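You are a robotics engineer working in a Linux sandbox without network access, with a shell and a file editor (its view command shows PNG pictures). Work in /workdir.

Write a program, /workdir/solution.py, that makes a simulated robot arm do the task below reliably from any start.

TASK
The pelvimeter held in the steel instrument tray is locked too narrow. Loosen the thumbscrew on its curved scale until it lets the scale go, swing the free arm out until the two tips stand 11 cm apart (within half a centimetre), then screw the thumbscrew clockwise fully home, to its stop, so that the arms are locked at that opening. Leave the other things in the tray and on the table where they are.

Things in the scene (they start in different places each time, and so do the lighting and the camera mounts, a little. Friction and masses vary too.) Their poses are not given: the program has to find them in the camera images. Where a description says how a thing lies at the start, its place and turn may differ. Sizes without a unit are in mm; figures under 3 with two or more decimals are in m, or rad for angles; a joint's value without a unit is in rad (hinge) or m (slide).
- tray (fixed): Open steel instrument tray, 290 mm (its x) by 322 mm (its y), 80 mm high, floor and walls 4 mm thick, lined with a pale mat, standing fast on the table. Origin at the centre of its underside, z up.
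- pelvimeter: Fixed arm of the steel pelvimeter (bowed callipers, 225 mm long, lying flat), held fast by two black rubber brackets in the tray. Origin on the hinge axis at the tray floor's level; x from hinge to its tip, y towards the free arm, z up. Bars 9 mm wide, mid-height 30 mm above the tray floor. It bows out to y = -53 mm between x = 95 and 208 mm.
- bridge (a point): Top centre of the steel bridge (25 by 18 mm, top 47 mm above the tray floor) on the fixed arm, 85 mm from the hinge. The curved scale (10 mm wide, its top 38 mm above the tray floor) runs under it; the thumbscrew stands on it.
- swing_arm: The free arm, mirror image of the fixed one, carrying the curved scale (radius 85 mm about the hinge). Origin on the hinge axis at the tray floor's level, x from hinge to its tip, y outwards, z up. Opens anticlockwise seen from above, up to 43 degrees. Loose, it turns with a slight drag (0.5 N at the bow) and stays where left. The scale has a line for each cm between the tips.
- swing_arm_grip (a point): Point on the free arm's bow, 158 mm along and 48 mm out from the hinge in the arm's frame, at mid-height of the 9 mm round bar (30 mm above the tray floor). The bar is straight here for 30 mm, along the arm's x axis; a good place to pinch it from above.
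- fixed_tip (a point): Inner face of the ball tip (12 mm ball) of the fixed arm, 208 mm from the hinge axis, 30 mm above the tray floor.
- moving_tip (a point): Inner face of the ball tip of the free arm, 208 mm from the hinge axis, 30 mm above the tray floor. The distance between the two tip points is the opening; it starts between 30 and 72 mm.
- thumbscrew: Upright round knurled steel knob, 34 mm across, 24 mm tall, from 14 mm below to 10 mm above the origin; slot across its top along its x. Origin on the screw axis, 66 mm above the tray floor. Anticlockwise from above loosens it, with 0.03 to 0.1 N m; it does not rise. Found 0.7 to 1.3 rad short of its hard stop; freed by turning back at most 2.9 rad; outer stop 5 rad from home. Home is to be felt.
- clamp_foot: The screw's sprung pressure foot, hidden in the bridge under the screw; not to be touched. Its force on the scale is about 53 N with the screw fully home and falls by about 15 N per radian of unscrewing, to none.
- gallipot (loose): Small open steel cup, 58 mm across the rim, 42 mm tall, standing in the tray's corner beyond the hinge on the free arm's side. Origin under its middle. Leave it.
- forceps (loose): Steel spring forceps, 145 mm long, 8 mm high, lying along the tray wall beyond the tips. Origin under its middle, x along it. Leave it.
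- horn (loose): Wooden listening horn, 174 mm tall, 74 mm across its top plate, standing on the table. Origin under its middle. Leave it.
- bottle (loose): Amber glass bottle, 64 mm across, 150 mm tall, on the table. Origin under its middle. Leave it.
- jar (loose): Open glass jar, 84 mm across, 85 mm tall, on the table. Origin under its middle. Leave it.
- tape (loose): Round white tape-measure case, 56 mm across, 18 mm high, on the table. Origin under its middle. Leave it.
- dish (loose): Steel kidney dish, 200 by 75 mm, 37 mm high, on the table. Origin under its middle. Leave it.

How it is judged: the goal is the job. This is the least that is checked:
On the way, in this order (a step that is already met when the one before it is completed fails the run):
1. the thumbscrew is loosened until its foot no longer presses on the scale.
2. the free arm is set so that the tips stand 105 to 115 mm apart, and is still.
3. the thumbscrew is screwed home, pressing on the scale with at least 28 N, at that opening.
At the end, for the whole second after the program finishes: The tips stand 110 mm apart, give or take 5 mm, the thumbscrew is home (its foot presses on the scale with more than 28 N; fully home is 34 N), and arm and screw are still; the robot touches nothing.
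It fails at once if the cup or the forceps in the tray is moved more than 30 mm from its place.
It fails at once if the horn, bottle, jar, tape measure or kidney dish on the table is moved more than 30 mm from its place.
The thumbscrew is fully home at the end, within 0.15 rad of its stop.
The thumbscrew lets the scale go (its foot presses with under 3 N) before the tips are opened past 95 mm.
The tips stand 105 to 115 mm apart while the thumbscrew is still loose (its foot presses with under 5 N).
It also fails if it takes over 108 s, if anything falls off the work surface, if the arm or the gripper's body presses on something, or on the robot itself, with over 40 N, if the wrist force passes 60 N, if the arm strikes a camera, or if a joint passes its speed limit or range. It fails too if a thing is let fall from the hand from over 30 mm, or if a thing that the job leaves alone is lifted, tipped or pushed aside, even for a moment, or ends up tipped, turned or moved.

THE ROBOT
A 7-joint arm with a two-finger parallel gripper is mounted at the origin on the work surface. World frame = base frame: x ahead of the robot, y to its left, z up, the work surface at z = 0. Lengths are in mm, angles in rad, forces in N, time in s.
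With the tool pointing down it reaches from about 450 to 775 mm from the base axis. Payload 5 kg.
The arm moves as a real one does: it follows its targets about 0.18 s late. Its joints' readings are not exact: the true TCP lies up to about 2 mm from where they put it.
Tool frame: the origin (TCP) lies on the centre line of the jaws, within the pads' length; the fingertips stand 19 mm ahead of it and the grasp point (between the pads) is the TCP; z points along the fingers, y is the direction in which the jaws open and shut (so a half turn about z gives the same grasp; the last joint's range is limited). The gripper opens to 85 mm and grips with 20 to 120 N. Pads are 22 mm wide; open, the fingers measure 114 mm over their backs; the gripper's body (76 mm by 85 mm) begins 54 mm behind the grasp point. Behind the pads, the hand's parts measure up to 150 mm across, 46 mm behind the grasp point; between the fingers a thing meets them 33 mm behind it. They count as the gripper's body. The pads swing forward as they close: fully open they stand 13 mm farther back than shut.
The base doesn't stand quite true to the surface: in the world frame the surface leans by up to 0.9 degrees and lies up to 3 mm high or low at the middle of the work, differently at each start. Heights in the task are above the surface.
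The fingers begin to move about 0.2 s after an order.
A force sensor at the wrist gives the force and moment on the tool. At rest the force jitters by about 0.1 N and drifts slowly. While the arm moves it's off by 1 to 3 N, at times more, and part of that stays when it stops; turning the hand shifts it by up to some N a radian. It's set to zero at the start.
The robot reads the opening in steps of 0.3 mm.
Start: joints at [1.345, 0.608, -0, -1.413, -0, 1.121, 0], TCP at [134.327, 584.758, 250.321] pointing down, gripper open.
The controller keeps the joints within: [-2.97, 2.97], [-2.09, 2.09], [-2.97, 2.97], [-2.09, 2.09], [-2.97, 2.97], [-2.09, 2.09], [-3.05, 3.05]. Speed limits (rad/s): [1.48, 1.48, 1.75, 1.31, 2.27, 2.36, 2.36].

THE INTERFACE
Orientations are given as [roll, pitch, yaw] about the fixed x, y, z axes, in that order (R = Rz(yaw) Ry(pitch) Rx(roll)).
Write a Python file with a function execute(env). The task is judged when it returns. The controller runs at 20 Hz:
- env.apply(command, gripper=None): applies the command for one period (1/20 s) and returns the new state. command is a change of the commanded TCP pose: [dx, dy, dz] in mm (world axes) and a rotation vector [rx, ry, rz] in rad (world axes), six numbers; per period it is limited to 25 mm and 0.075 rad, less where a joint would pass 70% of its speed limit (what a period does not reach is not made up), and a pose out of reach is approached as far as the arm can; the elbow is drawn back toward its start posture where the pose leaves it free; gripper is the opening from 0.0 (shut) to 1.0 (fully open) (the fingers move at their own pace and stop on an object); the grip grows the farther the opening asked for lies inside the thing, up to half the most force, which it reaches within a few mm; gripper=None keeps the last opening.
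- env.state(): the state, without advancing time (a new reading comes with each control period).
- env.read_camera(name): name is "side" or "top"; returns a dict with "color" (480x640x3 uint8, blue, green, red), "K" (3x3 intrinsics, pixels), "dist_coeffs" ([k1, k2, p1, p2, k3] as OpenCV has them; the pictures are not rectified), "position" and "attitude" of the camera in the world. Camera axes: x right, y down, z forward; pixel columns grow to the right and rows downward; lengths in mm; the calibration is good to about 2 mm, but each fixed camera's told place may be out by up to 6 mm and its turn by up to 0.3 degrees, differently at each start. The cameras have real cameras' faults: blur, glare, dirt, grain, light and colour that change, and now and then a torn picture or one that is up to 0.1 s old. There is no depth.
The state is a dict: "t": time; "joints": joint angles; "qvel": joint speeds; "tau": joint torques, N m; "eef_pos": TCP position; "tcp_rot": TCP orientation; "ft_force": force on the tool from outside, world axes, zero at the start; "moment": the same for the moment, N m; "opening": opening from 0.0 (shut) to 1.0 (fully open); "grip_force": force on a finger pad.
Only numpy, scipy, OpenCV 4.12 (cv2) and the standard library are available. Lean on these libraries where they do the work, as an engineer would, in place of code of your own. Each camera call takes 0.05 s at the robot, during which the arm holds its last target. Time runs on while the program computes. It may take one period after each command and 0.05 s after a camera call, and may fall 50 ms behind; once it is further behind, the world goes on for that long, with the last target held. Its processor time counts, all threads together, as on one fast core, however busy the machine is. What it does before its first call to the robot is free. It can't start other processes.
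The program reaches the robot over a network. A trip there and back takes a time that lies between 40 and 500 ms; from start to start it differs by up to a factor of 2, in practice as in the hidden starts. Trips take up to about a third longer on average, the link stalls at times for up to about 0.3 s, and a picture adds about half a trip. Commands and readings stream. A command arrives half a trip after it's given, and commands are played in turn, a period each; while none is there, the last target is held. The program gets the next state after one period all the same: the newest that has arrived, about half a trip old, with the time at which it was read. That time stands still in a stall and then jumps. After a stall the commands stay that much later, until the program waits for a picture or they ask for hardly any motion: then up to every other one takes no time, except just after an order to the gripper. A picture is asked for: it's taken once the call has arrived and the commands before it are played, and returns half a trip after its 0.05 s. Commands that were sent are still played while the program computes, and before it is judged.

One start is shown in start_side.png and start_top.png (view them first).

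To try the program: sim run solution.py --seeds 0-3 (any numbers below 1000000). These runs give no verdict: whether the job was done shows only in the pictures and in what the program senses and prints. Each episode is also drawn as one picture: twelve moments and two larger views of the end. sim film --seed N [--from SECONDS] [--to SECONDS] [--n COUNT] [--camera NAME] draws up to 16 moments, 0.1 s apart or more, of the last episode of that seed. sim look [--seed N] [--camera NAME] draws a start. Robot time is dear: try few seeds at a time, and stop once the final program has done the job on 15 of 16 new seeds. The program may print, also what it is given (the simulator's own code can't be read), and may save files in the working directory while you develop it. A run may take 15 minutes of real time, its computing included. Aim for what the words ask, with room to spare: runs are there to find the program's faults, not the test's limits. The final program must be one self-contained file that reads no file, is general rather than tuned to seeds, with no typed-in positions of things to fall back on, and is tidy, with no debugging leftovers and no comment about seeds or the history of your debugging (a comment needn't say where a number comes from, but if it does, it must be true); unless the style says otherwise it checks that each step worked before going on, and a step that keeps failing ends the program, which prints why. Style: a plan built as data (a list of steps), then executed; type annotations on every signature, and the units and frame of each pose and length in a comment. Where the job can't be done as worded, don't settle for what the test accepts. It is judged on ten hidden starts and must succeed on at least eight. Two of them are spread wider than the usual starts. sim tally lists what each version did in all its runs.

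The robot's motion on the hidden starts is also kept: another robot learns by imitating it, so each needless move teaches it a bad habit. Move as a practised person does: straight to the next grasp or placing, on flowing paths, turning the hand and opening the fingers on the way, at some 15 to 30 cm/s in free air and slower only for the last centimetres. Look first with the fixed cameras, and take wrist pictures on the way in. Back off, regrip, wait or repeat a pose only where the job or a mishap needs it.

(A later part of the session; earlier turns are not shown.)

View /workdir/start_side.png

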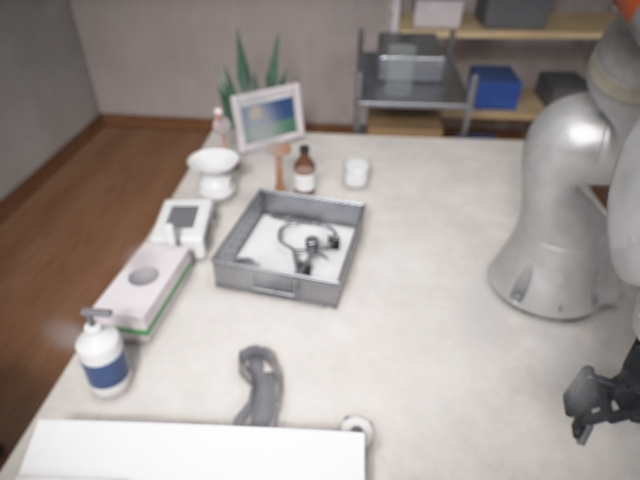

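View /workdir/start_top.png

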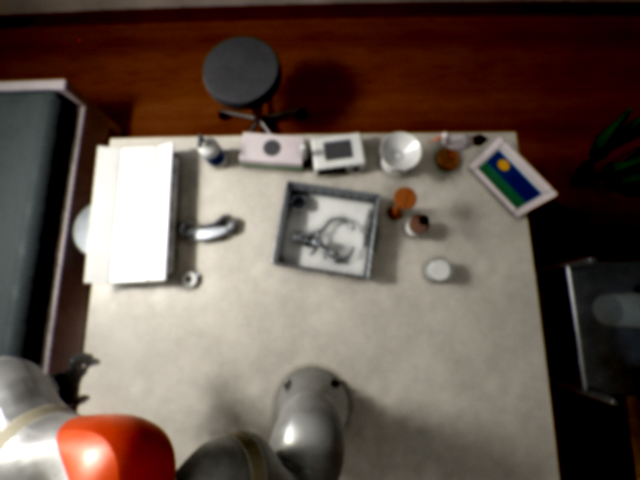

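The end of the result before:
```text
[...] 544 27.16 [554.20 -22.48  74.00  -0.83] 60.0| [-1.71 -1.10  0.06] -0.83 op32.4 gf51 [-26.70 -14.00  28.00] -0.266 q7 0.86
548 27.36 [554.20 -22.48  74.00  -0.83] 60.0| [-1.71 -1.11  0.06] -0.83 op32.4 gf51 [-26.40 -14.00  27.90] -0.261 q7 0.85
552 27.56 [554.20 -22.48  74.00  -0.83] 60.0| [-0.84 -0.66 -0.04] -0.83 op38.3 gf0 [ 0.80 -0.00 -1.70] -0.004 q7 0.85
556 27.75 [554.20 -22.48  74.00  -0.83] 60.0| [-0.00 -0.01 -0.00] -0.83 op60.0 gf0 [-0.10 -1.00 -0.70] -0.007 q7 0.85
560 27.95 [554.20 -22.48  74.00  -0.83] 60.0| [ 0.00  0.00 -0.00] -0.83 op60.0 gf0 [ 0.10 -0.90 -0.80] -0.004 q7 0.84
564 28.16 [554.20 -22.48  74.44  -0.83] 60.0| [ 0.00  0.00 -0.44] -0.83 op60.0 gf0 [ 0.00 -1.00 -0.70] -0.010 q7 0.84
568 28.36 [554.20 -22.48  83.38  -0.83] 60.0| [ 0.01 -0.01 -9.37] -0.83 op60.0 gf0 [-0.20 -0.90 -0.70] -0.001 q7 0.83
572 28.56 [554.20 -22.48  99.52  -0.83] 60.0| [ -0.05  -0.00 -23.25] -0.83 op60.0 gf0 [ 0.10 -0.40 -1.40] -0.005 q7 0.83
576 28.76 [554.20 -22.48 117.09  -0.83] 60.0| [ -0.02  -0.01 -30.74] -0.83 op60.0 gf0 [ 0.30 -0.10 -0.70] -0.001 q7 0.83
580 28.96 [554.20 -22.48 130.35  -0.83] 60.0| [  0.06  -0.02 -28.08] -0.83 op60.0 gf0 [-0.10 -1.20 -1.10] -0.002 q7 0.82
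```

```bash
cd /workdir; cat > solution.py <<'E'
"""Reset the pelvimeter to 11 cm: loosen the thumbscrew, swing the free arm out, screw it home.

The cameras give the tray's pose and the free arm's angle. Their calibration leaves several mm of
doubt, so the screw axis is then found by touch and the swing is laid out from that axis.

Lengths are in mm, angles in rad, forces in N, moments in N m, times in s. Frames (all z up):
  world  the robot's base frame.
  tray   origin at the centre of the tray's underside, x along its long walls towards the
         pelvimeter's tips, y towards the free arm.
  hinge  the tray frame moved to the hinge axis: the fixed arm's frame.
  arm    the hinge frame turned by the opening angle: the free arm's frame.
A hand pose is [x, y, z, yaw] of the TCP in the world, the tool pointing down. A tray pose is
[x, y, yaw, opening angle, lean about x, lean about y], x and y in the world.
"""
from __future__ import annotations

from dataclasses import dataclass, field
from typing import Any, Iterator, Protocol

import cv2
import numpy as np
from scipy.spatial.transform import Rotation

Array = np.ndarray

# ---- Shape of the tray and of the pelvimeter that is bracketed into it ----
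TRAY_HALF = np.array([161.0, 145.0])  # mm, half size, tray frame
TRAY_HEIGHT = 80.0  # mm above the table
WALL = 4.0  # mm, thickness of walls and floor
RIM_WIDTH = 7.0  # mm, the rolled edge
HINGE_IN_TRAY = np.array([-105.3, -39.7])  # mm, tray frame
KNOB = np.array([84.3, -10.6])  # mm, screw axis, hinge frame
KNOB_WIDTH = 34.0  # mm
KNOB_BOTTOM, KNOB_TOP = 56.0, 80.0  # mm above the table
BAR_WIDTH = 9.0  # mm
BAR_HEIGHT = 34.0  # mm above the table, centre line
ARM_LINE = np.array([(0, 0), (95, 12), (106, 20), (119, 35), (131, 44), (143, 48), (173, 48),
                     (187, 42), (200, 29), (208, 6)], float)  # mm, centre line, arm frame
BRACKETS = np.array([(39.0, -2.6), (158.5, -46.5)])  # mm, centres, hinge frame
BRACKET_HALF = np.array([8.0, 13.5])  # mm, half size, hinge frame
BOW_GRIP = np.array([158.0, 48.0])  # mm, where the free arm is pinched, arm frame
TIP_RADIUS = 208.0  # mm from the hinge axis
START_GAPS = (30.0, 72.0)  # mm between the tips, least and most at the start
GOAL_GAP = 110.0  # mm between the tips
UNSCREW = 3.2  # rad; 2.9 always frees the scale and the outer stop is 3.7 away or more
HOME_RANGE = (0.7, 1.3)  # rad clockwise from the screw's start to its stop

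# ---- The robot ----
PERIOD = 0.05  # s
FULL_OPENING = 85.0  # mm
PAD_HALF_WIDTH = 11.0  # mm
FINGER_STIFFNESS = 25.0  # N/mm, sideways, between the TCP and a thing held
WRIST_RANGE = 2.75  # rad, the part of the last joint's range that is used
SPEED = 290.0  # mm/s in free air
TURN_RATE = 1.3  # rad/s
KNOB_GRIP_Z = 74.0  # mm, world z of the TCP holding the knob
BAR_GRIP_Z = 42.0  # mm, world z of the TCP holding the bar
CLEAR_Z = 118.0  # mm, world z of the TCP with the fingertips clear of knob and rim
FORCE_LIMIT = 35.0  # N, a step gives up beyond this
TRIES = 3


class StepFailed(Exception):
    """A step's check did not pass; the message says why."""


def require(condition: bool, why: str) -> None:
    if not condition:
        raise StepFailed(why)


def direction(angle: float | Array) -> Array:
    return np.stack([np.cos(angle), np.sin(angle)], -1)


def turned(points: Array, angle: float) -> Array:
    """Plane points turned anticlockwise about the origin."""
    c, s = np.cos(angle), np.sin(angle)
    return points @ np.array([[c, s], [-s, c]])


def gap_angle(gap: float) -> float:
    """Opening angle at which the tips stand `gap` mm apart."""
    return float(2 * np.arcsin(gap / 2 / TIP_RADIUS))


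# ================================ Seeing ================================

CORNERS = np.array([(1, -1), (1, 1), (-1, 1), (-1, -1)], float)
OVERSAMPLE = 3
BLUR = {"side": 1.3, "top": 1.7}  # pixels


@dataclass(frozen=True)
class Face:
    """A part of the model that is drawn in one shade."""
    shade: float  # usual brightness: 0 is the table, -1 plain steel
    pieces: list[Array]  # convex point sets, mm, tray frame


def at_height(points: Array, z: float) -> Array:
    return np.concatenate([points, np.full(points.shape[:-1] + (1,), z)], -1)


def prism(outline: Array, low: float, high: float) -> Array:
    return np.vstack([at_height(outline, low), at_height(outline, high)])


def rod(a: Array, b: Array, z: float, width: float) -> Array:
    """A level round bar from a to b."""
    across = (b - a)[::-1] * [-1, 1] / np.linalg.norm(b - a)
    ring = direction(np.arange(8) * np.pi / 4) @ np.array([[*across, 0], [0, 0, 1]]) * width / 2
    return np.vstack([ring + [*a, z], ring + [*b, z]])


def model_faces(eye: Array, angle: float) -> list[Face]:
    """Tray and pelvimeter at an opening angle, back to front from `eye` (xy, mm, tray frame)."""
    outer, inner = CORNERS * TRAY_HALF, CORNERS * (TRAY_HALF - WALL)
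    far, near, rims = [], [], []
    for i in range(4):
        ends = [i, (i + 1) % 4]
        normal = CORNERS[ends].mean(0)
        inside = prism(inner[ends], WALL, TRAY_HEIGHT)
        if eye @ normal > np.abs(normal) @ TRAY_HALF:
            near.append(Face(-1.0, [inside, prism(outer[ends], 0.0, TRAY_HEIGHT)]))
        else:
            far.append(Face(-1.0, [inside]))
        rims.append(Face(-1.1, [rod(*outer[ends], TRAY_HEIGHT - 1, RIM_WIDTH)]))

    parts = [Face(-1.8, [prism(HINGE_IN_TRAY + centre + CORNERS * BRACKET_HALF, WALL, BAR_HEIGHT)
                         for centre in BRACKETS])]
    for line in (HINGE_IN_TRAY + ARM_LINE * [1, -1], HINGE_IN_TRAY + turned(ARM_LINE, angle)):
        rods = [rod(a, b, BAR_HEIGHT, BAR_WIDTH) for a, b in zip(line, line[1:])]
        parts += [Face(-1.1, run) for run in (rods[:1], rods[1:4], rods[4:7], rods[7:])]
    arc = direction(angle + np.linspace(0.15, -0.98, 7))
    scale = HINGE_IN_TRAY + np.stack([80 * arc, 90 * arc], 1)
    parts.append(Face(-1.1, [at_height(np.vstack(pair), 41.0) for pair in zip(scale, scale[1:])]))
    axis, circle = HINGE_IN_TRAY + KNOB, direction(np.arange(12) * np.pi / 6)
    parts.append(Face(-1.1, [prism(axis + CORNERS * [12.5, 9.0], BAR_HEIGHT, 51.0),
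                             prism(axis + circle * KNOB_WIDTH / 2, KNOB_BOTTOM, KNOB_TOP)]))
    parts.append(Face(-1.0, [at_height(axis + circle * 13.0, KNOB_TOP)]))
    return [Face(-0.2, [at_height(outer, 0.0)])] + far + parts + near + rims


def slopes(image: Array) -> Array:
    return np.stack([cv2.Sobel(image, -1, 1, 0, scale=1 / 8),
                     cv2.Sobel(image, -1, 0, 1, scale=1 / 8)], -1)


class View:
    """One picture, and the means to compare the model with it edge by edge."""

    def __init__(self, env: Any, name: str) -> None:
        shot = env.read_camera(name)
        self.blur = BLUR[name]
        self.matrix, self.radial = np.asarray(shot["K"]), shot["dist_coeffs"][:2]
        self.eye = np.asarray(shot["position"], float)  # mm, world
        self.axes = Rotation.from_euler("xyz", shot["attitude"]).as_matrix()
        self.grey = np.log(cv2.cvtColor(shot["color"], cv2.COLOR_BGR2GRAY).astype(np.float32) + 30)
        edges = slopes(cv2.GaussianBlur(self.grey, (0, 0), 0.7))
        contrast = np.sqrt(cv2.GaussianBlur((edges ** 2).sum(-1), (0, 0), 3) + 0.01 ** 2)
        self.edges = edges / contrast[..., None]

    def project(self, points: Array) -> Array:
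        """Pixels of world points (mm)."""
        rays = (points - self.eye) @ self.axes
        flat = rays[..., :2] / rays[..., 2:]
        r2 = (flat ** 2).sum(-1, keepdims=True)
        flat = flat * (1 + self.radial[0] * r2 + self.radial[1] * r2 ** 2)
        return flat * np.diag(self.matrix)[:2] + self.matrix[:2, 2]

    def project_tray(self, pose: Array, points: Array) -> Array:
        """Pixels of tray-frame points (mm) with the tray at `pose`."""
        return self.project(Rotation.from_euler("zxy", pose[[2, 4, 5]]).apply(points) + [*pose[:2], 0])

    def window(self, pose: Array) -> Array:
        """Pixel box [left, top, right, bottom] around the tray."""
        pixels = self.project_tray(pose, prism(CORNERS * TRAY_HALF, 0.0, TRAY_HEIGHT))
        return np.r_[np.floor(pixels.min(0)) - 8, np.ceil(pixels.max(0)) + 8].astype(int)

    def crop(self, box: Array) -> Array:
        shift = np.array([[1.0, 0.0, -box[0]], [0.0, 1.0, -box[1]]])
        return cv2.warpAffine(self.edges, shift, (int(box[2] - box[0]), int(box[3] - box[1])))

    def faces(self, pose: Array) -> list[Face]:
        return model_faces(turned(self.eye[:2] - pose[:2], -pose[2]), pose[3])

    def labels(self, pose: Array, box: Array, faces: list[Face]) -> Array:
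        """Oversampled picture of which face (counted from 1) is seen where."""
        image = np.zeros((box[2:] - box[:2])[::-1] * OVERSAMPLE, np.uint8)
        numbers, pieces = zip(*[(n, piece) for n, face in enumerate(faces, 1) for piece in face.pieces])
        pixels = (self.project_tray(pose, np.vstack(pieces)) - box[:2] + 0.5) * OVERSAMPLE - 0.5
        outlines = np.split(np.int32(pixels * 16), np.cumsum([len(piece) for piece in pieces]))
        for number, outline in zip(numbers, outlines):
            cv2.fillConvexPoly(image, cv2.convexHull(outline), number, shift=4)
        return image

    def as_seen(self, image: Array) -> Array:
        """Edges of an oversampled drawing, blurred as this camera blurs."""
        small = cv2.resize(image, None, fx=1 / OVERSAMPLE, fy=1 / OVERSAMPLE, interpolation=cv2.INTER_AREA)
        return slopes(cv2.GaussianBlur(small.astype(np.float32), (0, 0), self.blur))

    def draw(self, pose: Array, box: Array, faces: list[Face], shades: Array | None = None) -> Array:
        table = np.zeros(256, np.float32)
        table[1:len(faces) + 1] = [face.shade for face in faces] if shades is None else shades
        return self.as_seen(cv2.LUT(self.labels(pose, box, faces), table))

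    def slide(self, pose: Array, reach: int = 9) -> tuple[Array, float]:
        """The best pose within `reach` pixels of `pose`, and its correlation with the picture."""
        box = self.window(pose)
        scores = cv2.matchTemplate(self.crop(box + [-reach, -reach, reach, reach]),
                                   self.draw(pose, box, self.faces(pose)), cv2.TM_CCOEFF_NORMED)
        _, score, _, where = cv2.minMaxLoc(scores)
        centre = np.r_[pose[:2], TRAY_HEIGHT / 2]
        pixels_per_mm = self.project(centre + np.eye(3)[:2]) - self.project(centre)
        return np.r_[pose[:2] + np.linalg.solve(pixels_per_mm.T, np.array(where) - reach), pose[2:]], score

    def angle_scores(self, pose: Array, angles: Array) -> Array:
        box = self.window(pose)
        edges = self.crop(box)
        poses = [np.r_[pose[:3], angle, pose[4:]] for angle in angles]
        return np.array([(self.draw(p, box, self.faces(p)) * edges).sum() for p in poses])

    def polish(self, pose: Array, rounds: int) -> Array:
        """Gauss-Newton fit of the pose, each face's shade being fitted along with it."""
        step = np.array([1.5, 1.5, 0.01, 0.01, 0.02, 0.02])  # mm and rad, as in a tray pose
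        stiffness = np.array([0, 0, 0, 0, 25.0, 25.0])  # keeps the lean small
        box = self.window(pose)
        edges = self.crop(box).ravel()
        for _ in range(rounds):
            faces = self.faces(pose)
            labels = self.labels(pose, box, faces)
            layers = np.array([self.as_seen(cv2.compare(labels, n + 1, cv2.CMP_EQ)).ravel() / 255
                               for n in range(len(faces))])
            gram = layers @ layers.T + 0.5 * np.eye(len(faces), dtype=np.float32)
            shades = np.linalg.solve(gram, layers @ edges)
            rows = []
            for nudge in np.diag(step):
                ahead, behind = (self.draw(p, box, self.faces(p) if nudge[3] else faces, shades)
                                 for p in (pose + nudge, pose - nudge)) if nudge[3] == 0 else (
                    self.draw(p, box, self.faces(np.r_[pose[:3], p[3:]]), shades) for p in (pose + nudge, pose - nudge))
                rows.append((ahead - behind).ravel() / 2)
            jacobian = np.array(rows)
            jacobian -= np.linalg.solve(gram, layers @ jacobian.T).T @ layers
            change = np.linalg.solve(jacobian @ jacobian.T + np.diag(stiffness + 0.1),
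                                     jacobian @ (edges - shades @ layers) - stiffness * pose / step)
            pose = pose + change * step
            if np.abs(change).max() < 0.1:
                break
        return pose


def rim_candidates(views: list[View]) -> list[Array]:
    """Tray poses at which a rectangle of the rim's size shows in all views, within the arm's reach."""
    cell, count = 5.0, 200  # mm, cells
    middle = np.array([560.0, 0.0])  # mm, world: middle of the area searched
    ticks = (np.arange(count) - count / 2) * cell
    plane = at_height(middle + np.stack(np.meshgrid(ticks, ticks), -1), TRAY_HEIGHT)
    maps = [cv2.GaussianBlur(cv2.remap(view.grey, view.project(plane).astype(np.float32), None,
                                       cv2.INTER_LINEAR, borderMode=cv2.BORDER_REPLICATE), (0, 0), 0.7)
            for view in views]
    half_x, half_y = np.round(TRAY_HALF / cell).astype(int).tolist()
    peaks = []
    for yaw in np.radians(np.arange(0.0, 180.0, 2.0)):
        spin = cv2.getRotationMatrix2D((count / 2, count / 2), np.degrees(yaw), 1.0)
        votes = np.zeros((count, count), np.float32)
        for image in maps:
            square = cv2.warpAffine(image, spin, (count, count), borderMode=cv2.BORDER_REPLICATE)
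            bias = np.abs(cv2.Sobel(square, -1, 1, 0)) - np.abs(cv2.Sobel(square, -1, 0, 1))
            ends = np.sqrt(cv2.blur(np.sqrt(np.clip(bias, 0, 1)), (3, 2 * half_y)) + 1e-4)
            sides = np.sqrt(cv2.blur(np.sqrt(np.clip(-bias, 0, 1)), (2 * half_x, 3)) + 1e-4)
            for sign in (-1, 1):
                votes += np.roll(ends, sign * half_x, 1) + np.roll(sides, sign * half_y, 0)
        _, vote, _, where = cv2.minMaxLoc(votes)
        peaks.append((vote, *(middle + turned(ticks[list(where)], yaw)), yaw))
    peaks.sort(reverse=True)
    distinct = []
    for _, x, y, yaw in peaks:
        if len(distinct) < 3 and all(abs(np.sin(yaw - other[2])) > 0.15 for other in distinct):
            distinct.append((x, y, yaw))
    angle = gap_angle(np.mean(START_GAPS))
    return [np.array([x, y, yaw - flip, angle, 0.0, 0.0]) for x, y, yaw in distinct for flip in (0, np.pi)]


def locate_tray(side: View, top: View) -> Array:
    """The tray pose from both views. The top view is coarse, so it only helps with the place."""
    matches = [(side.slide(pose), top.slide(pose)) for pose in rim_candidates([side, top])]
    (pose, side_score), (from_top, top_score) = max(matches, key=lambda m: m[0][1] + m[1][1])
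    require(side_score + top_score > 0.5, "the tray and pelvimeter do not show in the pictures")
    pose = side.polish(pose, 2)
    angles = np.linspace(*map(gap_angle, START_GAPS), 9)
    pose[3] = angles[side.angle_scores(pose, angles).argmax()]
    pose = side.polish(pose, 5)
    from_top, _ = top.slide(np.r_[from_top[:2], pose[2:4], 0.0, 0.0], 3)
    from_top[:2] += [4.0, 14.0]
    require(np.linalg.norm(pose[:2] - from_top[:2]) < 40.0, "the two cameras disagree about the tray")
    return np.r_[(pose[:2] + from_top[:2]) / 2, pose[2:]]


@dataclass
class Pelvimeter:
    """What is known of the instrument; the steps keep it up to date."""
    knob: Array = field(default_factory=lambda: np.full(2, np.nan))  # mm, world xy of the screw axis
    yaw: float = np.nan  # rad, the hinge frame in the world
    angle: float = np.nan  # rad, opening angle
    unscrewed: float = 0.0  # rad anticlockwise from where the screw was found

    def bow(self, angle: float) -> Array:
        """World xy (mm) of the free arm's grip point at an opening angle."""
        return self.knob + turned(turned(BOW_GRIP, angle) - KNOB, self.yaw)

    def bow_yaw(self) -> float:
        """Hand yaw that pinches the bow, with room in the last joint to swing it and, just before,
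        to unscrew."""
        room = WRIST_RANGE - (gap_angle(GOAL_GAP) - self.angle)
        lowest = azimuth(self.bow(self.angle)) + room - np.pi
        return lowest + (self.yaw + self.angle - lowest) % np.pi


# ================================ Moving ================================

def azimuth(point: Array) -> float:
    """Bearing of a world point from the base. The last joint stands at this less the hand's yaw."""
    return float(np.arctan2(point[1], point[0]))


def progress(time: float, cruise: float, ramp: float) -> float:
    """Share of a move done at `time`: it lasts cruise + ramp, easing in and out over `ramp`."""
    def run_up(t: float) -> float:
        u = np.clip(t / ramp, 0.0, 1.0)
        return ramp * (u ** 3 - u ** 4 / 2) + max(t - ramp, 0.0)
    return (run_up(time) - run_up(time - cruise)) / cruise


def ticks(duration: float) -> Array:
    return np.arange(1, np.ceil(duration / PERIOD) + 1) * PERIOD


class Hand:
    """Streams targets to the robot and reads its senses."""

    def __init__(self, env: Any) -> None:
        self.env = env
        self.state = env.state()
        self.target = np.r_[self.state["eef_pos"], self.state["tcp_rot"][2]]  # hand pose
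        self.free_wrench = np.zeros(4)  # force and moment about z while nothing is touched

    @property
    def place(self) -> Array:
        """Measured world xy of the TCP, mm."""
        return np.asarray(self.state["eef_pos"][:2])

    @property
    def opening(self) -> float:
        """Measured opening, mm."""
        return self.state["opening"] * FULL_OPENING

    @property
    def touching(self) -> bool:
        return self.state["grip_force"] > 0.2

    @property
    def wrench(self) -> Array:
        """Contact force (world axes) and moment about z."""
        return np.r_[self.state["ft_force"], self.state["moment"][2]] - self.free_wrench

    def send(self, target: Array | None = None, opening: float | None = None) -> None:
        """One control period towards a hand pose, with a new opening (mm) if one is given."""
        change = np.zeros(4) if target is None else target - self.target
        self.target = self.target + change
        self.state = self.env.apply([*change[:3], 0.0, 0.0, change[3]],
                                    None if opening is None else opening / FULL_OPENING)
        if not self.touching:
            self.free_wrench += 0.25 * self.wrench

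    def check_force(self) -> None:
        force = np.linalg.norm(self.wrench[:3])
        require(force < FORCE_LIMIT, f"the hand met {force:.0f} N")

    def travel(self, goal: Array, opening: float) -> None:
        """Up, across and down to a hand pose in one flowing move, curving round the base."""
        start = self.target.copy()
        ends = np.array([(np.hypot(*pose[:2]), azimuth(pose), pose[3]) for pose in (start, goal)])
        length = np.hypot(ends[1, 0] - ends[0, 0], (ends[1, 1] - ends[0, 1]) * ends[:, 0].mean())
        summit = max(start[2], CLEAR_Z)
        rise, drop = summit - start[2], summit - goal[2]
        ramp = 0.45  # s
        up, down = max(rise / SPEED, 0.25), max(drop / (0.6 * SPEED), 0.4)
        across = max(length / SPEED, abs(goal[3] - start[3]) / TURN_RATE, ramp)
        set_off = 0.6 * (up + ramp) if rise > 1.0 else 0.0
        sink = set_off + across + ramp - 0.4 * (down + ramp)
        for t in ticks(sink + down + ramp):
            radius, bearing, yaw = ends[0] + (ends[1] - ends[0]) * progress(t - set_off, across, ramp)
            z = start[2] + rise * progress(t, up, ramp) - drop * progress(t - sink, down, ramp)
            self.send(np.r_[radius * direction(bearing), z, yaw], opening if t > set_off else None)

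    def grip(self, width: float, squeeze: float) -> None:
        """Close on a thing `width` mm wide, asking for `squeeze` mm less."""
        for _ in ticks(2.5):
            self.send(opening=width - squeeze)
            if self.state["grip_force"] > 8.0 and abs(self.opening - width) < 2.5:
                return
        raise StepFailed(f"the fingers stopped at {self.opening:.1f} mm, not on a thing of {width:.0f} mm")

    def let_go(self, opening: float) -> None:
        """Open to `opening` mm and wait until the pads are free."""
        for _ in ticks(2.0):
            self.send(opening=opening)
            if not self.touching:
                return
        raise StepFailed("the fingers did not come free")

    def lift(self) -> None:
        start, cruise, ramp = self.target.copy(), 0.4, 0.4
        rise = np.array([0.0, 0.0, max(CLEAR_Z + 30.0 - start[2], 0.0), 0.0])
        for t in ticks(cruise + ramp):
            self.send(start + rise * progress(t, cruise, ramp))

    def yielding(self) -> Array:
        """World xy (mm) at which the TCP would be free of side load from the thing it holds."""
        return self.place + self.wrench[:2] / FINGER_STIFFNESS

    def twist(self, yaw: float) -> None:
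        """One period of turning the knob to a hand yaw, giving way to side loads."""
        place = self.target[:2] + 0.2 * (self.yielding() - self.target[:2])
        self.send(np.r_[place, self.target[2], yaw])
        self.check_force()


# ================================ Steps ================================

class Step(Protocol):
    def run(self, hand: Hand, job: Pelvimeter) -> None:
        """Do the step and check it. After StepFailed it can be run again."""


@dataclass(frozen=True)
class Look:
    """Find the pelvimeter with the fixed cameras."""

    def run(self, hand: Hand, job: Pelvimeter) -> None:
        pose = locate_tray(View(hand.env, "side"), View(hand.env, "top"))
        job.knob = pose[:2] + turned(HINGE_IN_TRAY + KNOB, pose[2])
        job.yaw = pose[2]
        job.angle = float(np.clip(pose[3], *map(gap_angle, START_GAPS)))


@dataclass(frozen=True)
class ReachKnob:
    """Straddle the knob, wound up so that the last joint can turn it through `turn`."""
    turn: float  # rad, anticlockwise
    opening: float  # mm

    def run(self, hand: Hand, job: Pelvimeter) -> None:
        wanted = job.bow_yaw() - self.turn if self.turn > 0 else hand.target[3]
        low, high = azimuth(job.knob) + np.array([-WRIST_RANGE, WRIST_RANGE])
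        yaw = np.clip(wanted, low - min(self.turn, 0.0), high - max(self.turn, 0.0))
        hand.travel(np.r_[job.knob, KNOB_GRIP_Z, yaw], self.opening)


@dataclass(frozen=True)
class FeelKnob:
    """Close gently until one pad meets the knob, and centre the hand on what it feels."""
    press: float = 4.0  # N, enough for the moment to tell where the pad is touched

    def run(self, hand: Hand, job: Pelvimeter) -> None:
        jaw = direction(hand.target[3] + np.pi / 2)
        along_pad, across = self.touch(hand, jaw)
        start = hand.target.copy()
        job.knob = hand.place + turned(np.array([along_pad, across]), start[3])
        for t in ticks(0.4):
            hand.send(start + np.r_[job.knob - start[:2], 0.0, 0.0] * progress(t, 0.2, 0.2))
        require(abs(along_pad) < PAD_HALF_WIDTH - 1.5, "the knob met the edge of a pad")

    def touch(self, hand: Hand, jaw: Array) -> tuple[float, float]:
        """The knob's centre from the TCP (mm): along the pads, and across them towards `jaw`."""
        narrowest = KNOB_WIDTH + 2.0  # mm; no closer, so that only one pad can touch
        drift = 0.0  # mm sideways, for when the knob stands midway between the pads
        for _ in ticks(8.0):
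            push = hand.wrench[:2] @ jaw
            if hand.touching and abs(push) > self.press:
                break
            # The order leads the measured opening by a bounded amount, which bounds the force.
            lead = 4.5 + 0.3 * max(hand.opening - 52.0, 0.0)
            creep = 0.2 * (-1.0 if push > 1.0 else 1.0) if hand.opening < narrowest + 0.5 else 0.0
            drift += creep
            require(abs(drift) < 8.0, "the knob is not between the fingers")
            hand.send(hand.target + np.r_[creep * jaw, 0.0, 0.0], max(hand.opening - lead, narrowest))
        else:
            raise StepFailed("the knob was not felt")
        side = -np.sign(push)
        levers = []
        for _ in range(4):
            hand.send(opening=hand.opening if not levers else None)
            fx, fy = turned(hand.wrench[:2], -hand.target[3])
            levers.append((1000 * hand.wrench[3] + side * hand.opening / 2 * fx, fy))
        moment, force = np.sum(levers, 0)
        across = side * (hand.opening - KNOB_WIDTH) / 2 - fy / FINGER_STIFFNESS * -1
        return float(np.clip(moment / force, -PAD_HALF_WIDTH, PAD_HALF_WIDTH)), float(across)


@dataclass(frozen=True)
class Grip:
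    width: float  # mm
    squeeze: float  # mm

    def run(self, hand: Hand, job: Pelvimeter) -> None:
        hand.grip(self.width, self.squeeze)


@dataclass(frozen=True)
class Release:
    opening: float  # mm

    def run(self, hand: Hand, job: Pelvimeter) -> None:
        hand.let_go(self.opening)


@dataclass(frozen=True)
class Unscrew:
    """Turn the knob back, and take the screw axis from the path the hand is led along."""
    turn: float  # rad

    def run(self, hand: Hand, job: Pelvimeter) -> None:
        first, done = hand.target[3], job.unscrewed
        cruise, ramp = max((self.turn - done) / TURN_RATE, PERIOD), 0.5
        rows, places = [], []
        for t in ticks(cruise + ramp):
            job.unscrewed = done + (self.turn - done) * progress(t, cruise, ramp)
            hand.twist(first + job.unscrewed - done)
            require(hand.touching, "the knob slipped out of the fingers")
            rows.append([1.0, np.exp(1j * hand.state["tcp_rot"][2])])
            places.append(complex(*hand.yielding()))
        axis, _ = np.linalg.lstsq(np.array(rows), np.array(places), rcond=None)[0]
        job.knob = np.array([axis.real, axis.imag])


@dataclass(frozen=True)
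class ReachBow:
    opening: float  # mm

    def run(self, hand: Hand, job: Pelvimeter) -> None:
        hand.travel(np.r_[job.bow(job.angle), BAR_GRIP_Z, job.bow_yaw()], self.opening)


@dataclass(frozen=True)
class Swing:
    """Carry the pinched arm round the hinge until the tips stand `gap` apart."""
    gap: float  # mm

    def run(self, hand: Hand, job: Pelvimeter) -> None:
        first, goal, yaw = job.angle, gap_angle(self.gap), hand.target[3]
        cruise, ramp = max(abs(goal - first) / 0.45, 0.4), 0.5
        for t in ticks(cruise + ramp):
            job.angle = first + (goal - first) * progress(t, cruise, ramp)
            hand.send(np.r_[job.bow(job.angle), BAR_GRIP_Z, yaw + job.angle - first])
            hand.check_force()
        for _ in ticks(1.5):
            if np.linalg.norm(hand.place - job.bow(goal)) < 0.8:
                break
            hand.send()
        else:
            raise StepFailed("the free arm did not reach its opening")
        require(hand.touching and abs(hand.opening - BAR_WIDTH) < 2.5, "the free arm slipped out")


@dataclass(frozen=True)
class ScrewHome:
    """Turn the knob clockwise, slowly where its stop may be, until the stop is felt."""
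    stop_moment: float  # N m
    slow_rate: float  # rad/s

    def run(self, hand: Hand, job: Pelvimeter) -> None:
        rate, felt = 0.0, 0
        while felt < 2:
            require(hand.touching, "the knob slipped out of the fingers")
            require(job.unscrewed > -HOME_RANGE[1] - 0.5, "the screw's stop was not felt")
            free_run = max(job.unscrewed + HOME_RANGE[0] - 0.1, 0.0)
            rate = min(rate + 3.0 * PERIOD, TURN_RATE, np.sqrt(self.slow_rate ** 2 + 4.0 * free_run))
            job.unscrewed -= rate * PERIOD
            hand.twist(hand.target[3] - rate * PERIOD)
            felt = felt + 1 if hand.wrench[3] > self.stop_moment else 0
        require(job.unscrewed < -HOME_RANGE[0] + 0.3, "the screw jammed short of home")


@dataclass(frozen=True)
class Withdraw:
    def run(self, hand: Hand, job: Pelvimeter) -> None:
        hand.lift()


PLAN: list[Step] = [
    Look(),
    ReachKnob(turn=UNSCREW, opening=68.0),
    FeelKnob(),
    Grip(width=KNOB_WIDTH, squeeze=1.7),
    Unscrew(turn=UNSCREW),
    Release(opening=56.0),
    ReachBow(opening=56.0),
    Grip(width=BAR_WIDTH, squeeze=1.7),
    Swing(gap=GOAL_GAP),
    Release(opening=48.0),
    ReachKnob(turn=-(UNSCREW + HOME_RANGE[1] + 0.3), opening=48.0),
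    Grip(width=KNOB_WIDTH, squeeze=1.7),
    ScrewHome(stop_moment=0.3, slow_rate=0.45),
    Release(opening=50.0),
    Withdraw(),
]


def execute(env: Any) -> None:
    cv2.setNumThreads(1)
    hand, job = Hand(env), Pelvimeter()
    for step in PLAN:
        for _ in range(TRIES):
            try:
                step.run(hand, job)
                break
            except StepFailed as failure:
                print(f"{step}: {failure}")
        else:
            print(f"Stopped: {step} failed {TRIES} times.")
            return
    print("Done: the arm is set and the screw is home.")
E
cat > hook.py <<'E'

# ---- dev harness ----
import pickle, os
_exec = execute
def execute(env):
    log=[]; shots=[]; marks=[]; H={}
    class E:
        def state(s): return env.state()
        def read_camera(s,n):
            c=env.read_camera(n); c['name']=n; shots.append(c); return c
        def apply(s,c,g=None):
            st=env.apply(c,g)
            if g is not None: H['g']=g*85
            log.append((H['h'].target.copy(),H.get('g',85),st,H['n'])); return st
    class W:
        def __init__(s,st): s.st=st
        def __repr__(s): return repr(s.st)
        def run(s,h,j):
            H.update(h=h,j=j,n=type(s.st).__name__); s.st.run(h,j)
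            marks.append((H['n'],round(h.state['t'],2),j.knob.copy(),j.yaw,j.angle,j.unscrewed,len(log)))
    PLAN[:]=[W(s) for s in PLAN]
    try: _exec(E())
    finally: pickle.dump(log,open('/workdir/runs/log_SEED.pkl','wb'))
    h,j=H['h'],H['j']; H['n']='probe'; res={}
    m={}
    for x in marks: m.setdefault(x[0],x)
    print(' '.join('%s %.1f'%(x[0][:7],x[1]) for x in marks))
    if 'Withdraw' in m:
      pk={}
      for l in log: pk[l[3]]=max(pk.get(l[3],0),np.linalg.norm(l[2]['ft_force']))
      print('peak',{k:round(v) for k,v in pk.items() if v>5},'Mz %.2f'%max(l[2]['moment'][2] for l in log),'q7 %.2f %.2f q4 %.2f'%(min(l[2]['joints'][6] for l in log),max(l[2]['joints'][6] for l in log),min(l[2]['joints'][3] for l in log)))
      print('look err',(m['Look'][2]-j.knob).round(1),'feel err',(m['FeelKnob'][2]-j.knob).round(1),'knob',j.knob.round(),'yaw %.1f th0 %.1f home %.2f'%(np.degrees(j.yaw),np.degrees(m['Look'][4]),j.unscrewed))
    if PROBE and 'Withdraw' in m:
        th=gap_angle(110); W_=lambda p:j.knob+turned(p-KNOB,j.yaw)
        out=[]
        for a,sg in((0,-1),(th,1)):
            tip=W_(208*direction(a)); n=direction(j.yaw+a+np.pi/2)*sg
            yaw=j.yaw+a+np.pi/2; lo=azimuth(tip)-np.pi/2-(1 if a==0 else 1); yaw=lo+(yaw-lo)%np.pi if a==0 else y0+th; y0=yaw
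            if a==0: h.travel(np.r_[tip-n*19,42,yaw],1.)
            else:
                s0=h.target.copy()
                for t in ticks(1.2): h.send(s0+(np.r_[tip-n*19,42,yaw]-s0)*progress(t,.7,.5))
            for _ in range(14): h.send()
            F=lambda:np.array(h.state['ft_force'][:2])@n
            f0=F()
            for _ in range(110):
                h.send(h.target+np.r_[n*.15,0,0])
                if F()-f0<-2.5: break
            for _ in range(12): h.send()
            f=f0-F(); out.append((h.place-tip)@n+11-f/40); 
        print('tips outward err fixed %.2f moving %.2f  => gap %.1f'%(*out,110+sum(out)*np.cos(th/2)),'f %.1f'%f)
        res=dict(out=out)
        s0=h.target.copy()
        for t in ticks(.4): h.send(s0-np.r_[n*6,0,0]*progress(t,.2,.2))
        h.lift()
    pickle.dump(log,open('/workdir/runs/log_SEED.pkl','wb'))
    pickle.dump(dict(shots=shots,marks=marks,KNOB=KNOB,**res),open('/workdir/runs/res_SEED.pkl','wb'))
E
mkdir -p runs; cat > dev.sh <<'E'
#!/bin/bash
# usage: dev.sh probe seeds...
p=$1; shift
for s in "$@"; do (cat solution.py; echo "PROBE=$p"; sed "s/SEED/$s/" hook.py) > dev.py; sim run dev.py --seeds $s | grep -v '^1 run\|printed:'; done
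E
chmod +x dev.sh; ./dev.sh 1 3; python3 show.py runs/log_3.pkl 60 1000 3
```

```text
seed 3: stopped at 20.57 s: the force at the wrist passed 60 N (20.57 s, 0.53 s of it while the program computed)
  peaks (forces smoothed over 0.04 s; joint_speed as a share of its limit): {'wrist_N': 62.75, 'joint_speed': 0.67}
seed 3 drawn, picture: /workdir/pics/film_34_3.png
60 4.13 [558.49 -25.00 225.16  -1.43] 68.0| [ 1.43 91.86 24.89] -1.10 op68.0 gf0 [ 1.00 -0.40 -1.00] 0.002 q7 1.02 ReachKnob
63 4.28 [557.37 -35.42 199.51  -1.47] 68.0| [ 3.85 60.64 46.50] -1.25 op68.0 gf0 [ 1.10 -1.20  0.80] -0.009 q7 1.09 ReachKnob
66 4.43 [557.33 -35.83 173.41  -1.47] 68.0| [ 2.70 26.69 59.28] -1.37 op68.0 gf0 [-0.80 -1.70  1.20] 0.001 q7 1.14 ReachKnob
69 4.58 [557.33 -35.83 147.31  -1.47] 68.0| [ 1.15  7.67 63.55] -1.44 op68.0 gf0 [-0.00 -1.50  0.80] -0.003 q7 1.16 ReachKnob
72 4.73 [557.33 -35.83 121.21  -1.47] 68.0| [ 0.54  1.68 64.55] -1.46 op68.0 gf0 [ 0.10 -0.40 -1.10] -0.003 q7 1.17 ReachKnob
75 4.88 [557.33 -35.83  95.96  -1.47] 68.0| [ 0.39  0.30 63.91] -1.47 op68.0 gf0 [-0.40  0.50 -0.70] 0.001 q7 1.17 ReachKnob
78 5.03 [557.33 -35.83  79.08  -1.47] 68.0| [ 0.35 -0.00 56.19] -1.47 op68.0 gf0 [ 0.90 -0.80 -0.90] 0.002 q7 1.17 ReachKnob
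81 5.18 [557.33 -35.83  74.08  -1.47] 68.0| [ 0.29 -0.08 34.30] -1.47 op68.0 gf0 [-0.60 -1.20 -0.80] 0.002 q7 1.17 ReachKnob
84 5.33 [557.33 -35.83  74.00  -1.47] 58.7| [ 0.11 -0.07 14.28] -1.47 op68.0 gf0 [ 0.00 -0.30 -1.30] -0.001 q7 1.18 FeelKnob
87 5.48 [557.33 -35.83  74.00  -1.47] 58.7| [-0.07 -0.05  3.88] -1.47 op68.0 gf0 [-0.40 -0.70 -1.00] -0.002 q7 1.19 FeelKnob
90 5.63 [557.33 -35.83  74.00  -1.47] 58.7| [-0.05 -0.02  0.85] -1.47 op68.0 gf0 [ 0.00 -0.70 -0.70] -0.006 q7 1.19 FeelKnob
93 5.78 [557.33 -35.83  74.00  -1.47] 52.3| [-0.03 -0.01  0.17] -1.47 op58.6 gf0 [ 0.20 -0.70 -0.40] 0.005 q7 1.20 FeelKnob
96 5.93 [557.33 -35.83  74.00  -1.47] 52.1| [-0.01 -0.01  0.03] -1.47 op58.6 gf0 [ 0.20 -0.40 -0.40] 0.003 q7 1.21 FeelKnob
99 6.08 [557.33 -35.83  74.00  -1.47] 52.1| [-0.01 -0.01 -0.00] -1.47 op58.6 gf0 [-0.10 -0.50 -0.60] 0.001 q7 1.22 FeelKnob
102 6.23 [557.33 -35.83  74.00  -1.47] 47.8| [-0.01 -0.01 -0.01] -1.47 op52.2 gf0 [-0.00 -0.50 -0.30] -0.002 q7 1.23 FeelKnob
105 6.38 [557.33 -35.83  74.00  -1.47] 47.6| [-0.01 -0.00 -0.01] -1.47 op52.2 gf0 [ 0.10 -0.50 -0.30] 0.004 q7 1.24 FeelKnob
108 6.53 [557.33 -35.83  74.00  -1.47] 47.6| [-0.01 -0.00 -0.01] -1.47 op52.2 gf0 [-0.10 -0.40 -0.00] 0.003 q7 1.25 FeelKnob
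111 6.68 [557.33 -35.83  74.00  -1.47] 43.4| [-0.00 -0.00 -0.00] -1.47 op47.7 gf0 [-0.00 -0.30 -0.30] -0.004 q7 1.26 FeelKnob
114 6.83 [557.33 -35.83  74.00  -1.47] 43.2| [ 0.00 -0.00 -0.00] -1.47 op47.7 gf0 [-0.00 -0.40 -0.40] 0.001 q7 1.26 FeelKnob
117 6.98 [557.33 -35.83  74.00  -1.47] 43.2| [-0.00 -0.00 -0.00] -1.47 op47.7 gf0 [ 0.00 -0.20 -0.20] 0.003 q7 1.27 FeelKnob
120 7.13 [557.33 -35.83  74.00  -1.47] 38.9| [-0.00 -0.01 -0.00] -1.47 op43.1 gf0 [-0.00 -0.50 -0.30] 0.005 q7 1.28 FeelKnob
123 7.28 [557.33 -35.83  74.00  -1.47] 38.6| [-0.01 -0.00 -0.01] -1.47 op43.1 gf0 [ 0.10 -0.60 -0.10] 0.004 q7 1.28 FeelKnob
126 7.43 [557.33 -35.83  74.00  -1.47] 38.6| [-0.00 -0.00 -0.01] -1.47 op43.1 gf0 [ 0.10 -0.30 -0.30] 0.004 q7 1.29 FeelKnob
129 7.58 [557.33 -35.83  74.00  -1.47] 36.0| [-0.00 -0.01 -0.00] -1.47 op38.6 gf0 [ 0.00 -0.60 -0.20] 0.005 q7 1.30 FeelKnob
132 7.73 [557.33 -35.83  74.00  -1.47] 36.0| [-0.00  0.00 -0.00] -1.47 op38.6 gf0 [ 0.10 -0.60 -0.20] -0.004 q7 1.30 FeelKnob
135 7.88 [557.33 -35.83  74.00  -1.47] 36.0| [-0.00  0.00 -0.01] -1.47 op38.6 gf0 [ 0.00 -0.60 -0.10] 0.001 q7 1.30 FeelKnob
138 8.03 [557.33 -35.83  74.00  -1.47] 36.0| [-0.00 -0.00 -0.00] -1.47 op36.1 gf0 [-0.00 -0.60 -0.20] -0.002 q7 1.31 FeelKnob
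141 8.18 [557.92 -35.77  74.00  -1.47] 36.0| [-0.60 -0.07 -0.00] -1.47 op35.9 gf0 [ 0.10 -0.70 -0.20] 0.002 q7 1.31 FeelKnob
144 8.33 [558.52 -35.70  74.00  -1.47] 36.0| [-1.19 -0.12  0.00] -1.47 op35.9 gf0 [ 0.20 -0.50 -0.30] 0.000 q7 1.32 FeelKnob
147 8.48 [559.12 -35.64  74.00  -1.47] 36.0| [-1.64 -0.17 -0.00] -1.47 op35.9 gf0 [-0.10 -0.50 -0.30] -0.003 q7 1.32 FeelKnob
150 8.62 [559.71 -35.58  74.00  -1.47] 36.0| [-1.78 -0.19 -0.00] -1.47 op35.9 gf0 [-0.10 -0.20 -0.50] -0.005 q7 1.33 FeelKnob
153 8.78 [560.31 -35.52  74.00  -1.47] 36.0| [-1.78 -0.18 -0.00] -1.47 op35.9 gf0 [-0.40 -0.10 -0.40] -0.003 q7 1.33 FeelKnob
156 8.93 [560.91 -35.45  74.00  -1.47] 36.0| [-2.08 -0.21 -0.06] -1.47 op36.1 gf2 [-5.00 -0.90  1.70] 0.033 q7 1.34 FeelKnob
159 9.08 [560.91 -35.45  74.00  -1.47] 36.1| [-1.89 -0.19 -0.12] -1.47 op36.1 gf5 [-10.10  -1.30   4.90] 0.067 q7 1.34 FeelKnob
162 9.23 [560.72 -34.80  74.00  -1.47] 36.1| [-1.53 -0.83 -0.19] -1.47 op36.1 gf8 [-15.50  -2.30   8.40] 0.095 q7 1.34 FeelKnob
165 9.38 [559.45 -30.28  74.00  -1.47] 36.1| [-0.15 -5.32 -0.23] -1.47 op36.1 gf9 [-19.00  -2.70  10.80] 0.115 q7 1.35 FeelKnob
168 9.53 [558.93 -28.43  74.00  -1.47] 36.1| [ 0.45 -7.13 -0.24] -1.47 op36.1 gf9 [-18.90  -3.30  10.70] 0.123 q7 1.35 FeelKnob
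171 9.68 [558.84 -30.92  74.00  -1.46] 32.3| [ 0.36 -3.35 -0.22] -1.47 op36.1 gf7 [-14.50  -8.90   7.00] 0.194 q7 1.35 Unscrew
174 9.83 [558.67 -32.17  74.00  -1.41] 32.3| [-0.01  1.08 -0.18] -1.47 op36.1 gf5 [-9.40 -7.60  0.40] 0.124 q7 1.36 Unscrew
177 9.98 [558.44 -31.38  74.00  -1.27] 32.3| [-0.05  1.60 -0.21] -1.47 op36.1 gf3 [-6.80 -4.90 -0.70] 0.063 q7 1.37 Unscrew
180 10.13 [557.79 -30.74  74.00  -1.08] 32.3| [-0.34  0.33 -0.13] -1.45 op32.9 gf32 [-19.10  10.30  15.70] -0.011 q7 1.35 Unscrew
183 10.28 [557.26 -30.35  74.00  -0.88] 32.3| [ 0.12 -0.14 -0.13] -1.38 op32.9 gf31 [-16.50  13.60  15.30] -0.098 q7 1.30 Unscrew
186 10.43 [557.02 -30.13  74.00  -0.69] 32.3| [ 0.35 -0.20 -0.11] -1.25 op32.9 gf31 [-13.20  10.00  11.70] -0.059 q7 1.19 Unscrew
189 10.58 [557.00 -30.02  74.00  -0.49] 32.3| [ 0.30 -0.13 -0.07] -1.07 op32.9 gf31 [-4.00  6.90  6.60] -0.070 q7 1.05 Unscrew
192 10.73 [557.08 -29.95  74.00  -0.30] 32.3| [ 0.17 -0.04 -0.03] -0.88 op32.9 gf31 [1.70 4.50 2.00] -0.066 q7 0.89 Unscrew
195 10.88 [557.20 -29.85  74.00  -0.10] 32.3| [ 0.08  0.00 -0.00] -0.68 op32.9 gf31 [ 3.70  4.00 -0.50] -0.071 q7 0.73 Unscrew
198 11.03 [557.34 -29.75  74.00   0.09] 32.3| [0.01 0.04 0.02] -0.49 op32.9 gf31 [ 4.20  3.80 -0.80] -0.074 q7 0.57 Unscrew
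201 11.18 [557.45 -29.60  74.00   0.29] 32.3| [-0.03  0.03  0.03] -0.30 op32.9 gf31 [ 4.50  5.30 -1.00] -0.075 q7 0.42 Unscrew
204 11.33 [557.53 -29.45  74.00   0.48] 32.3| [-0.03  0.04  0.03] -0.10 op32.9 gf31 [2.80 5.70 0.10] -0.064 q7 0.24 Unscrew
207 11.48 [557.58 -29.28  74.00   0.68] 32.3| [-0.04  0.04  0.01] 0.10 op32.9 gf31 [ 0.70  6.40 -0.50] -0.070 q7 0.07 Unscrew
210 11.63 [557.58 -29.10  74.00   0.87] 32.3| [-0.01  0.01  0.02] 0.29 op32.9 gf31 [ 1.00  5.90 -0.70] -0.060 q7 -0.10 Unscrew
213 11.78 [557.59 -28.93  74.00   1.07] 32.3| [-0.03  0.01 -0.01] 0.49 op32.9 gf31 [-2.00  6.40  0.90] -0.070 q7 -0.27 Unscrew
216 11.93 [557.55 -28.76  74.00   1.26] 32.3| [-0.02 -0.01 -0.03] 0.67 op32.9 gf31 [-1.40  6.80  1.90] -0.065 q7 -0.43 Unscrew
219 12.08 [557.49 -28.59  74.00   1.46] 32.3| [-0.03 -0.02 -0.05] 0.88 op32.9 gf31 [-3.40  6.10  1.40] -0.065 q7 -0.62 Unscrew
222 12.23 [557.40 -28.46  74.00   1.63] 32.3| [-0.03 -0.02 -0.09] 1.07 op32.9 gf31 [-4.00  4.60  1.00] -0.061 q7 -0.79 Unscrew
225 12.38 [557.29 -28.35  74.00   1.71] 32.3| [-0.00 -0.03 -0.10] 1.26 op32.9 gf31 [-5.40  5.20  1.30] -0.049 q7 -0.96 Unscrew
228 12.53 [557.16 -28.26  74.00   1.73] 32.3| [ 0.01 -0.04 -0.10] 1.46 op32.9 gf31 [-6.20  2.90  2.40] -0.043 q7 -1.14 Unscrew
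231 12.68 [557.11 -28.24  74.00   1.73] 56.0| [-0.05 -0.02 -0.12] 1.61 op32.9 gf31 [-6.10  3.20  1.20] -0.041 q7 -1.29 Release
234 12.83 [557.11 -28.24  74.00   1.73] 56.0| [-0.13  0.04 -0.12] 1.70 op32.9 gf31 [-5.40  1.40 -0.60] -0.030 q7 -1.38 Release
237 12.98 [557.11 -28.24  74.00   1.73] 56.0| [-0.18  0.05 -0.13] 1.72 op32.9 gf31 [-3.40  0.60 -1.80] -0.039 q7 -1.42 Release
240 13.13 [557.11 -28.24  74.10   1.73] 56.0| [-0.08  0.01 -0.17] 1.73 op42.6 gf0 [-0.10 -0.30 -0.40] -0.000 q7 -1.44 ReachBow
243 13.28 [557.11 -28.24  79.41   1.73] 56.0| [-0.04  0.01 -5.45] 1.73 op56.0 gf0 [-0.20 -0.50 -0.60] -0.003 q7 -1.46 ReachBow
246 13.43 [557.11 -28.24  96.00   1.73] 56.0| [ -0.04   0.01 -22.03] 1.73 op56.0 gf0 [ 0.10 -0.20 -0.90] -0.001 q7 -1.48 ReachBow
249 13.58 [557.55 -28.53 112.59   1.73] 56.0| [ -0.54   0.29 -37.61] 1.73 op56.0 gf0 [-0.40 -0.20 -2.20] 0.004 q7 -1.49 ReachBow
252 13.73 [565.61 -33.98 117.90   1.73] 56.0| [ -8.61   5.69 -35.72] 1.73 op56.0 gf0 [-0.50 -1.00 -1.80] 0.003 q7 -1.51 ReachBow
255 13.88 [586.58 -49.05 118.00   1.73] 56.0| [-29.40  20.67 -20.84] 1.73 op56.0 gf0 [-0.70 -1.00 -0.10] 0.001 q7 -1.53 ReachBow
258 14.03 [613.38 -70.24 118.00   1.73] 56.0| [-54.20  40.62  -7.49] 1.73 op56.0 gf0 [-2.10  1.10  0.50] 0.006 q7 -1.55 ReachBow
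261 14.18 [632.61 -86.92 116.21   1.73] 56.0| [-63.50  50.57  -0.02] 1.73 op56.0 gf0 [-1.40  0.80 -0.10] -0.000 q7 -1.58 ReachBow
264 14.33 [639.33 -93.05 104.44   1.73] 56.0| [-49.82  41.94  13.20] 1.73 op56.0 gf0 [ 0.20  0.50 -0.20] -0.001 q7 -1.62 ReachBow
267 14.48 [639.60 -93.30  81.51   1.73] 56.0| [-26.33  23.29  36.24] 1.73 op56.0 gf0 [ 0.60  0.10 -1.10] -0.001 q7 -1.67 ReachBow
270 14.63 [639.60 -93.30  57.73   1.73] 56.0| [-9.32  8.63 56.38] 1.73 op56.0 gf0 [ 0.40 -1.10  0.30] 0.004 q7 -1.70 ReachBow
273 14.78 [639.60 -93.30  44.51   1.73] 56.0| [-2.16  2.10 56.83] 1.73 op56.0 gf0 [ 0.20 -1.10  0.30] -0.004 q7 -1.72 ReachBow
276 14.93 [639.60 -93.30  42.00   1.73] 56.0| [-0.30  0.47 38.07] 1.73 op56.0 gf0 [-1.00 -0.70 -0.00] 0.005 q7 -1.73 ReachBow
279 15.08 [639.60 -93.30  42.00   1.73] 7.3| [-0.01  0.14 17.36] 1.73 op56.0 gf0 [-0.80 -1.10 -1.20] 0.007 q7 -1.73 Grip
282 15.23 [639.60 -93.30  42.00   1.73] 7.3| [-0.09  0.08  5.13] 1.73 op56.0 gf0 [-1.00 -0.70 -1.20] 0.002 q7 -1.74 Grip
285 15.38 [639.60 -93.30  42.00   1.73] 7.3| [-0.06  0.04  1.15] 1.73 op56.0 gf0 [ 0.30 -0.10 -0.60] 0.006 q7 -1.75 Grip
288 15.53 [639.60 -93.30  42.00   1.73] 7.3| [-0.02  0.02  0.26] 1.73 op47.7 gf0 [ 0.20 -0.30 -0.80] 0.001 q7 -1.75 Grip
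291 15.68 [639.60 -93.30  42.00   1.73] 7.3| [-0.01  0.01  0.04] 1.73 op24.1 gf0 [ 0.10 -0.30 -0.60] 0.006 q7 -1.76 Grip
294 15.83 [639.60 -93.30  42.00   1.73] 7.3| [ 0.09 -0.00  0.07] 1.73 op7.8 gf27 [ 0.90 -0.10  1.10] -0.192 q7 -1.77 Grip
297 15.98 [640.36 -92.93  42.00   1.74] 7.3| [-0.66 -0.37  0.07] 1.73 op7.8 gf27 [ 0.90 -0.30  1.10] -0.190 q7 -1.77 Swing
300 16.13 [644.60 -90.74  42.00   1.77] 7.3| [-4.90 -2.57  0.07] 1.73 op7.8 gf27 [ 1.00 -0.20  1.00] -0.195 q7 -1.78 Swing
303 16.28 [652.65 -86.13  42.00   1.82] 7.3| [-12.86  -7.13   0.06] 1.73 op7.8 gf27 [ 0.80 -0.30  1.20] -0.202 q7 -1.79 Swing
306 16.43 [661.93 -80.03  42.00   1.89] 7.3| [-20.71 -12.51   0.08] 1.74 op7.8 gf27 [-0.50  0.10  1.60] -0.214 q7 -1.80 Swing
309 16.58 [670.81 -73.30  42.00   1.96] 7.3| [-24.98 -16.81   0.12] 1.78 op7.8 gf27 [-0.60  0.60  2.50] -0.193 q7 -1.83 Swing
312 16.73 [679.18 -66.01  42.00   2.03] 7.3| [-25.62 -19.63   0.19] 1.83 op7.8 gf27 [ 0.50 -0.80  3.90] -0.183 q7 -1.87 Swing
315 16.88 [685.72 -59.58  42.00   2.08] 7.3| [-23.26 -20.21   0.28] 1.89 op7.8 gf27 [0.60 0.00 5.30] -0.189 q7 -1.92 Swing
318 17.03 [688.87 -56.21  42.00   2.11] 7.3| [-17.58 -16.92   0.38] 1.96 op7.8 gf27 [ 0.60 -0.40  8.90] -0.181 q7 -1.98 Swing
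321 17.18 [689.39 -55.63  42.00   2.11] 7.3| [ -9.94 -10.45   0.47] 2.02 op7.8 gf28 [1.20 0.40 9.10] -0.174 q7 -2.03 Swing
324 17.33 [689.39 -55.63  42.00   2.11] 7.3| [-3.86 -4.56  0.54] 2.08 op7.8 gf28 [ 0.70 -0.50 10.80] -0.164 q7 -2.07 Swing
327 17.48 [689.39 -55.63  42.00   2.11] 7.3| [-0.74 -1.35  0.58] 2.10 op7.8 gf28 [ 0.80 -0.10 11.10] -0.171 q7 -2.10 Swing
330 17.63 [689.39 -55.63  42.00   2.11] 48.0| [ 0.21 -0.32  0.58] 2.11 op7.8 gf28 [ 0.60 -0.10 11.60] -0.187 q7 -2.11 Release
333 17.78 [689.39 -55.63  42.00   2.11] 48.0| [ 0.45 -0.09  0.59] 2.11 op7.8 gf28 [ 0.50  0.10 11.50] -0.178 q7 -2.11 Release
336 17.93 [689.39 -55.63  42.00   2.11] 48.0| [ 0.49 -0.05  0.59] 2.11 op7.8 gf28 [ 0.70 -0.10 11.40] -0.183 q7 -2.12 Release
339 18.08 [689.39 -55.63  42.00   2.11] 48.0| [ 0.47 -0.04  0.54] 2.11 op10.2 gf0 [-0.00  0.00  0.40] -0.000 q7 -2.12 Release
342 18.23 [689.39 -55.63  46.03   2.11] 48.0| [ 0.00 -0.00 -4.03] 2.11 op32.4 gf0 [ 0.20 -0.40 -0.10] -0.003 q7 -2.13 ReachKnob
345 18.38 [689.39 -55.63  67.70   2.11] 48.0| [ -0.00  -0.00 -25.71] 2.11 op47.9 gf0 [ 0.40 -0.60 -0.10] -0.001 q7 -2.13 ReachKnob
348 18.53 [689.37 -55.63  99.73   2.11] 48.0| [ -0.04   0.00 -57.23] 2.11 op47.9 gf0 [ 0.60 -0.40 -0.90] -0.001 q7 -2.13 ReachKnob
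351 18.68 [683.56 -54.33 116.24   2.11] 48.0| [  5.66  -1.30 -66.46] 2.11 op47.9 gf0 [-0.60  0.40 -2.60] 0.002 q7 -2.14 ReachKnob
354 18.83 [659.18 -49.03 118.00   2.11] 48.0| [ 30.25  -6.64 -46.41] 2.11 op47.9 gf0 [-0.20 -0.90 -0.50] 0.006 q7 -2.14 ReachKnob
357 18.98 [619.02 -40.85 118.00   2.11] 48.0| [ 69.73 -14.63 -20.21] 2.11 op47.9 gf0 [-0.20  0.20  1.30] 0.004 q7 -2.15 ReachKnob
360 19.13 [580.73 -33.70 117.95   2.11] 48.0| [ 98.94 -19.71  -5.40] 2.11 op47.9 gf0 [ 1.60 -0.40 -0.40] -0.002 q7 -2.15 ReachKnob
363 19.28 [560.22 -30.13 114.78   2.11] 48.0| [ 95.84 -18.11   2.06] 2.11 op47.9 gf0 [ 0.40 -0.90  0.10] -0.001 q7 -2.14 ReachKnob
366 19.43 [556.71 -29.54 104.11   2.11] 48.0| [ 66.99 -12.13  13.71] 2.11 op47.9 gf0 [-0.40 -0.30 -0.10] -0.006 q7 -2.13 ReachKnob
369 19.57 [556.71 -29.54  88.58   2.11] 48.0| [36.62 -6.42 28.95] 2.11 op47.9 gf0 [-0.60  0.40  0.60] -0.005 q7 -2.12 ReachKnob
372 19.73 [556.71 -29.54  77.55   2.11] 48.0| [16.25 -2.88 35.49] 2.11 op47.9 gf0 [-1.20 -0.10  0.70] 0.005 q7 -2.12 ReachKnob
375 19.88 [556.71 -29.54  74.08   2.11] 48.0| [10.09 -1.86 28.28] 2.11 op47.9 gf0 [-0.80  0.50  0.10] 0.001 q7 -2.12 ReachKnob
378 20.03 [556.71 -29.54  74.00   2.11] 32.3| [ 8.58 -1.63 14.87] 2.11 op47.9 gf0 [-1.20  0.10 -0.60] 0.004 q7 -2.12 Grip
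381 20.18 [556.71 -29.54  74.00   2.11] 32.3| [ 8.15 -1.58  5.16] 2.11 op47.9 gf0 [-0.20 -1.00 -1.30] 0.005 q7 -2.12 Grip
384 20.33 [556.71 -29.54  74.00   2.11] 32.3| [ 8.08 -1.57  1.24] 2.11 op47.9 gf0 [-0.90  0.10 -0.70] 0.008 q7 -2.12 Grip
```

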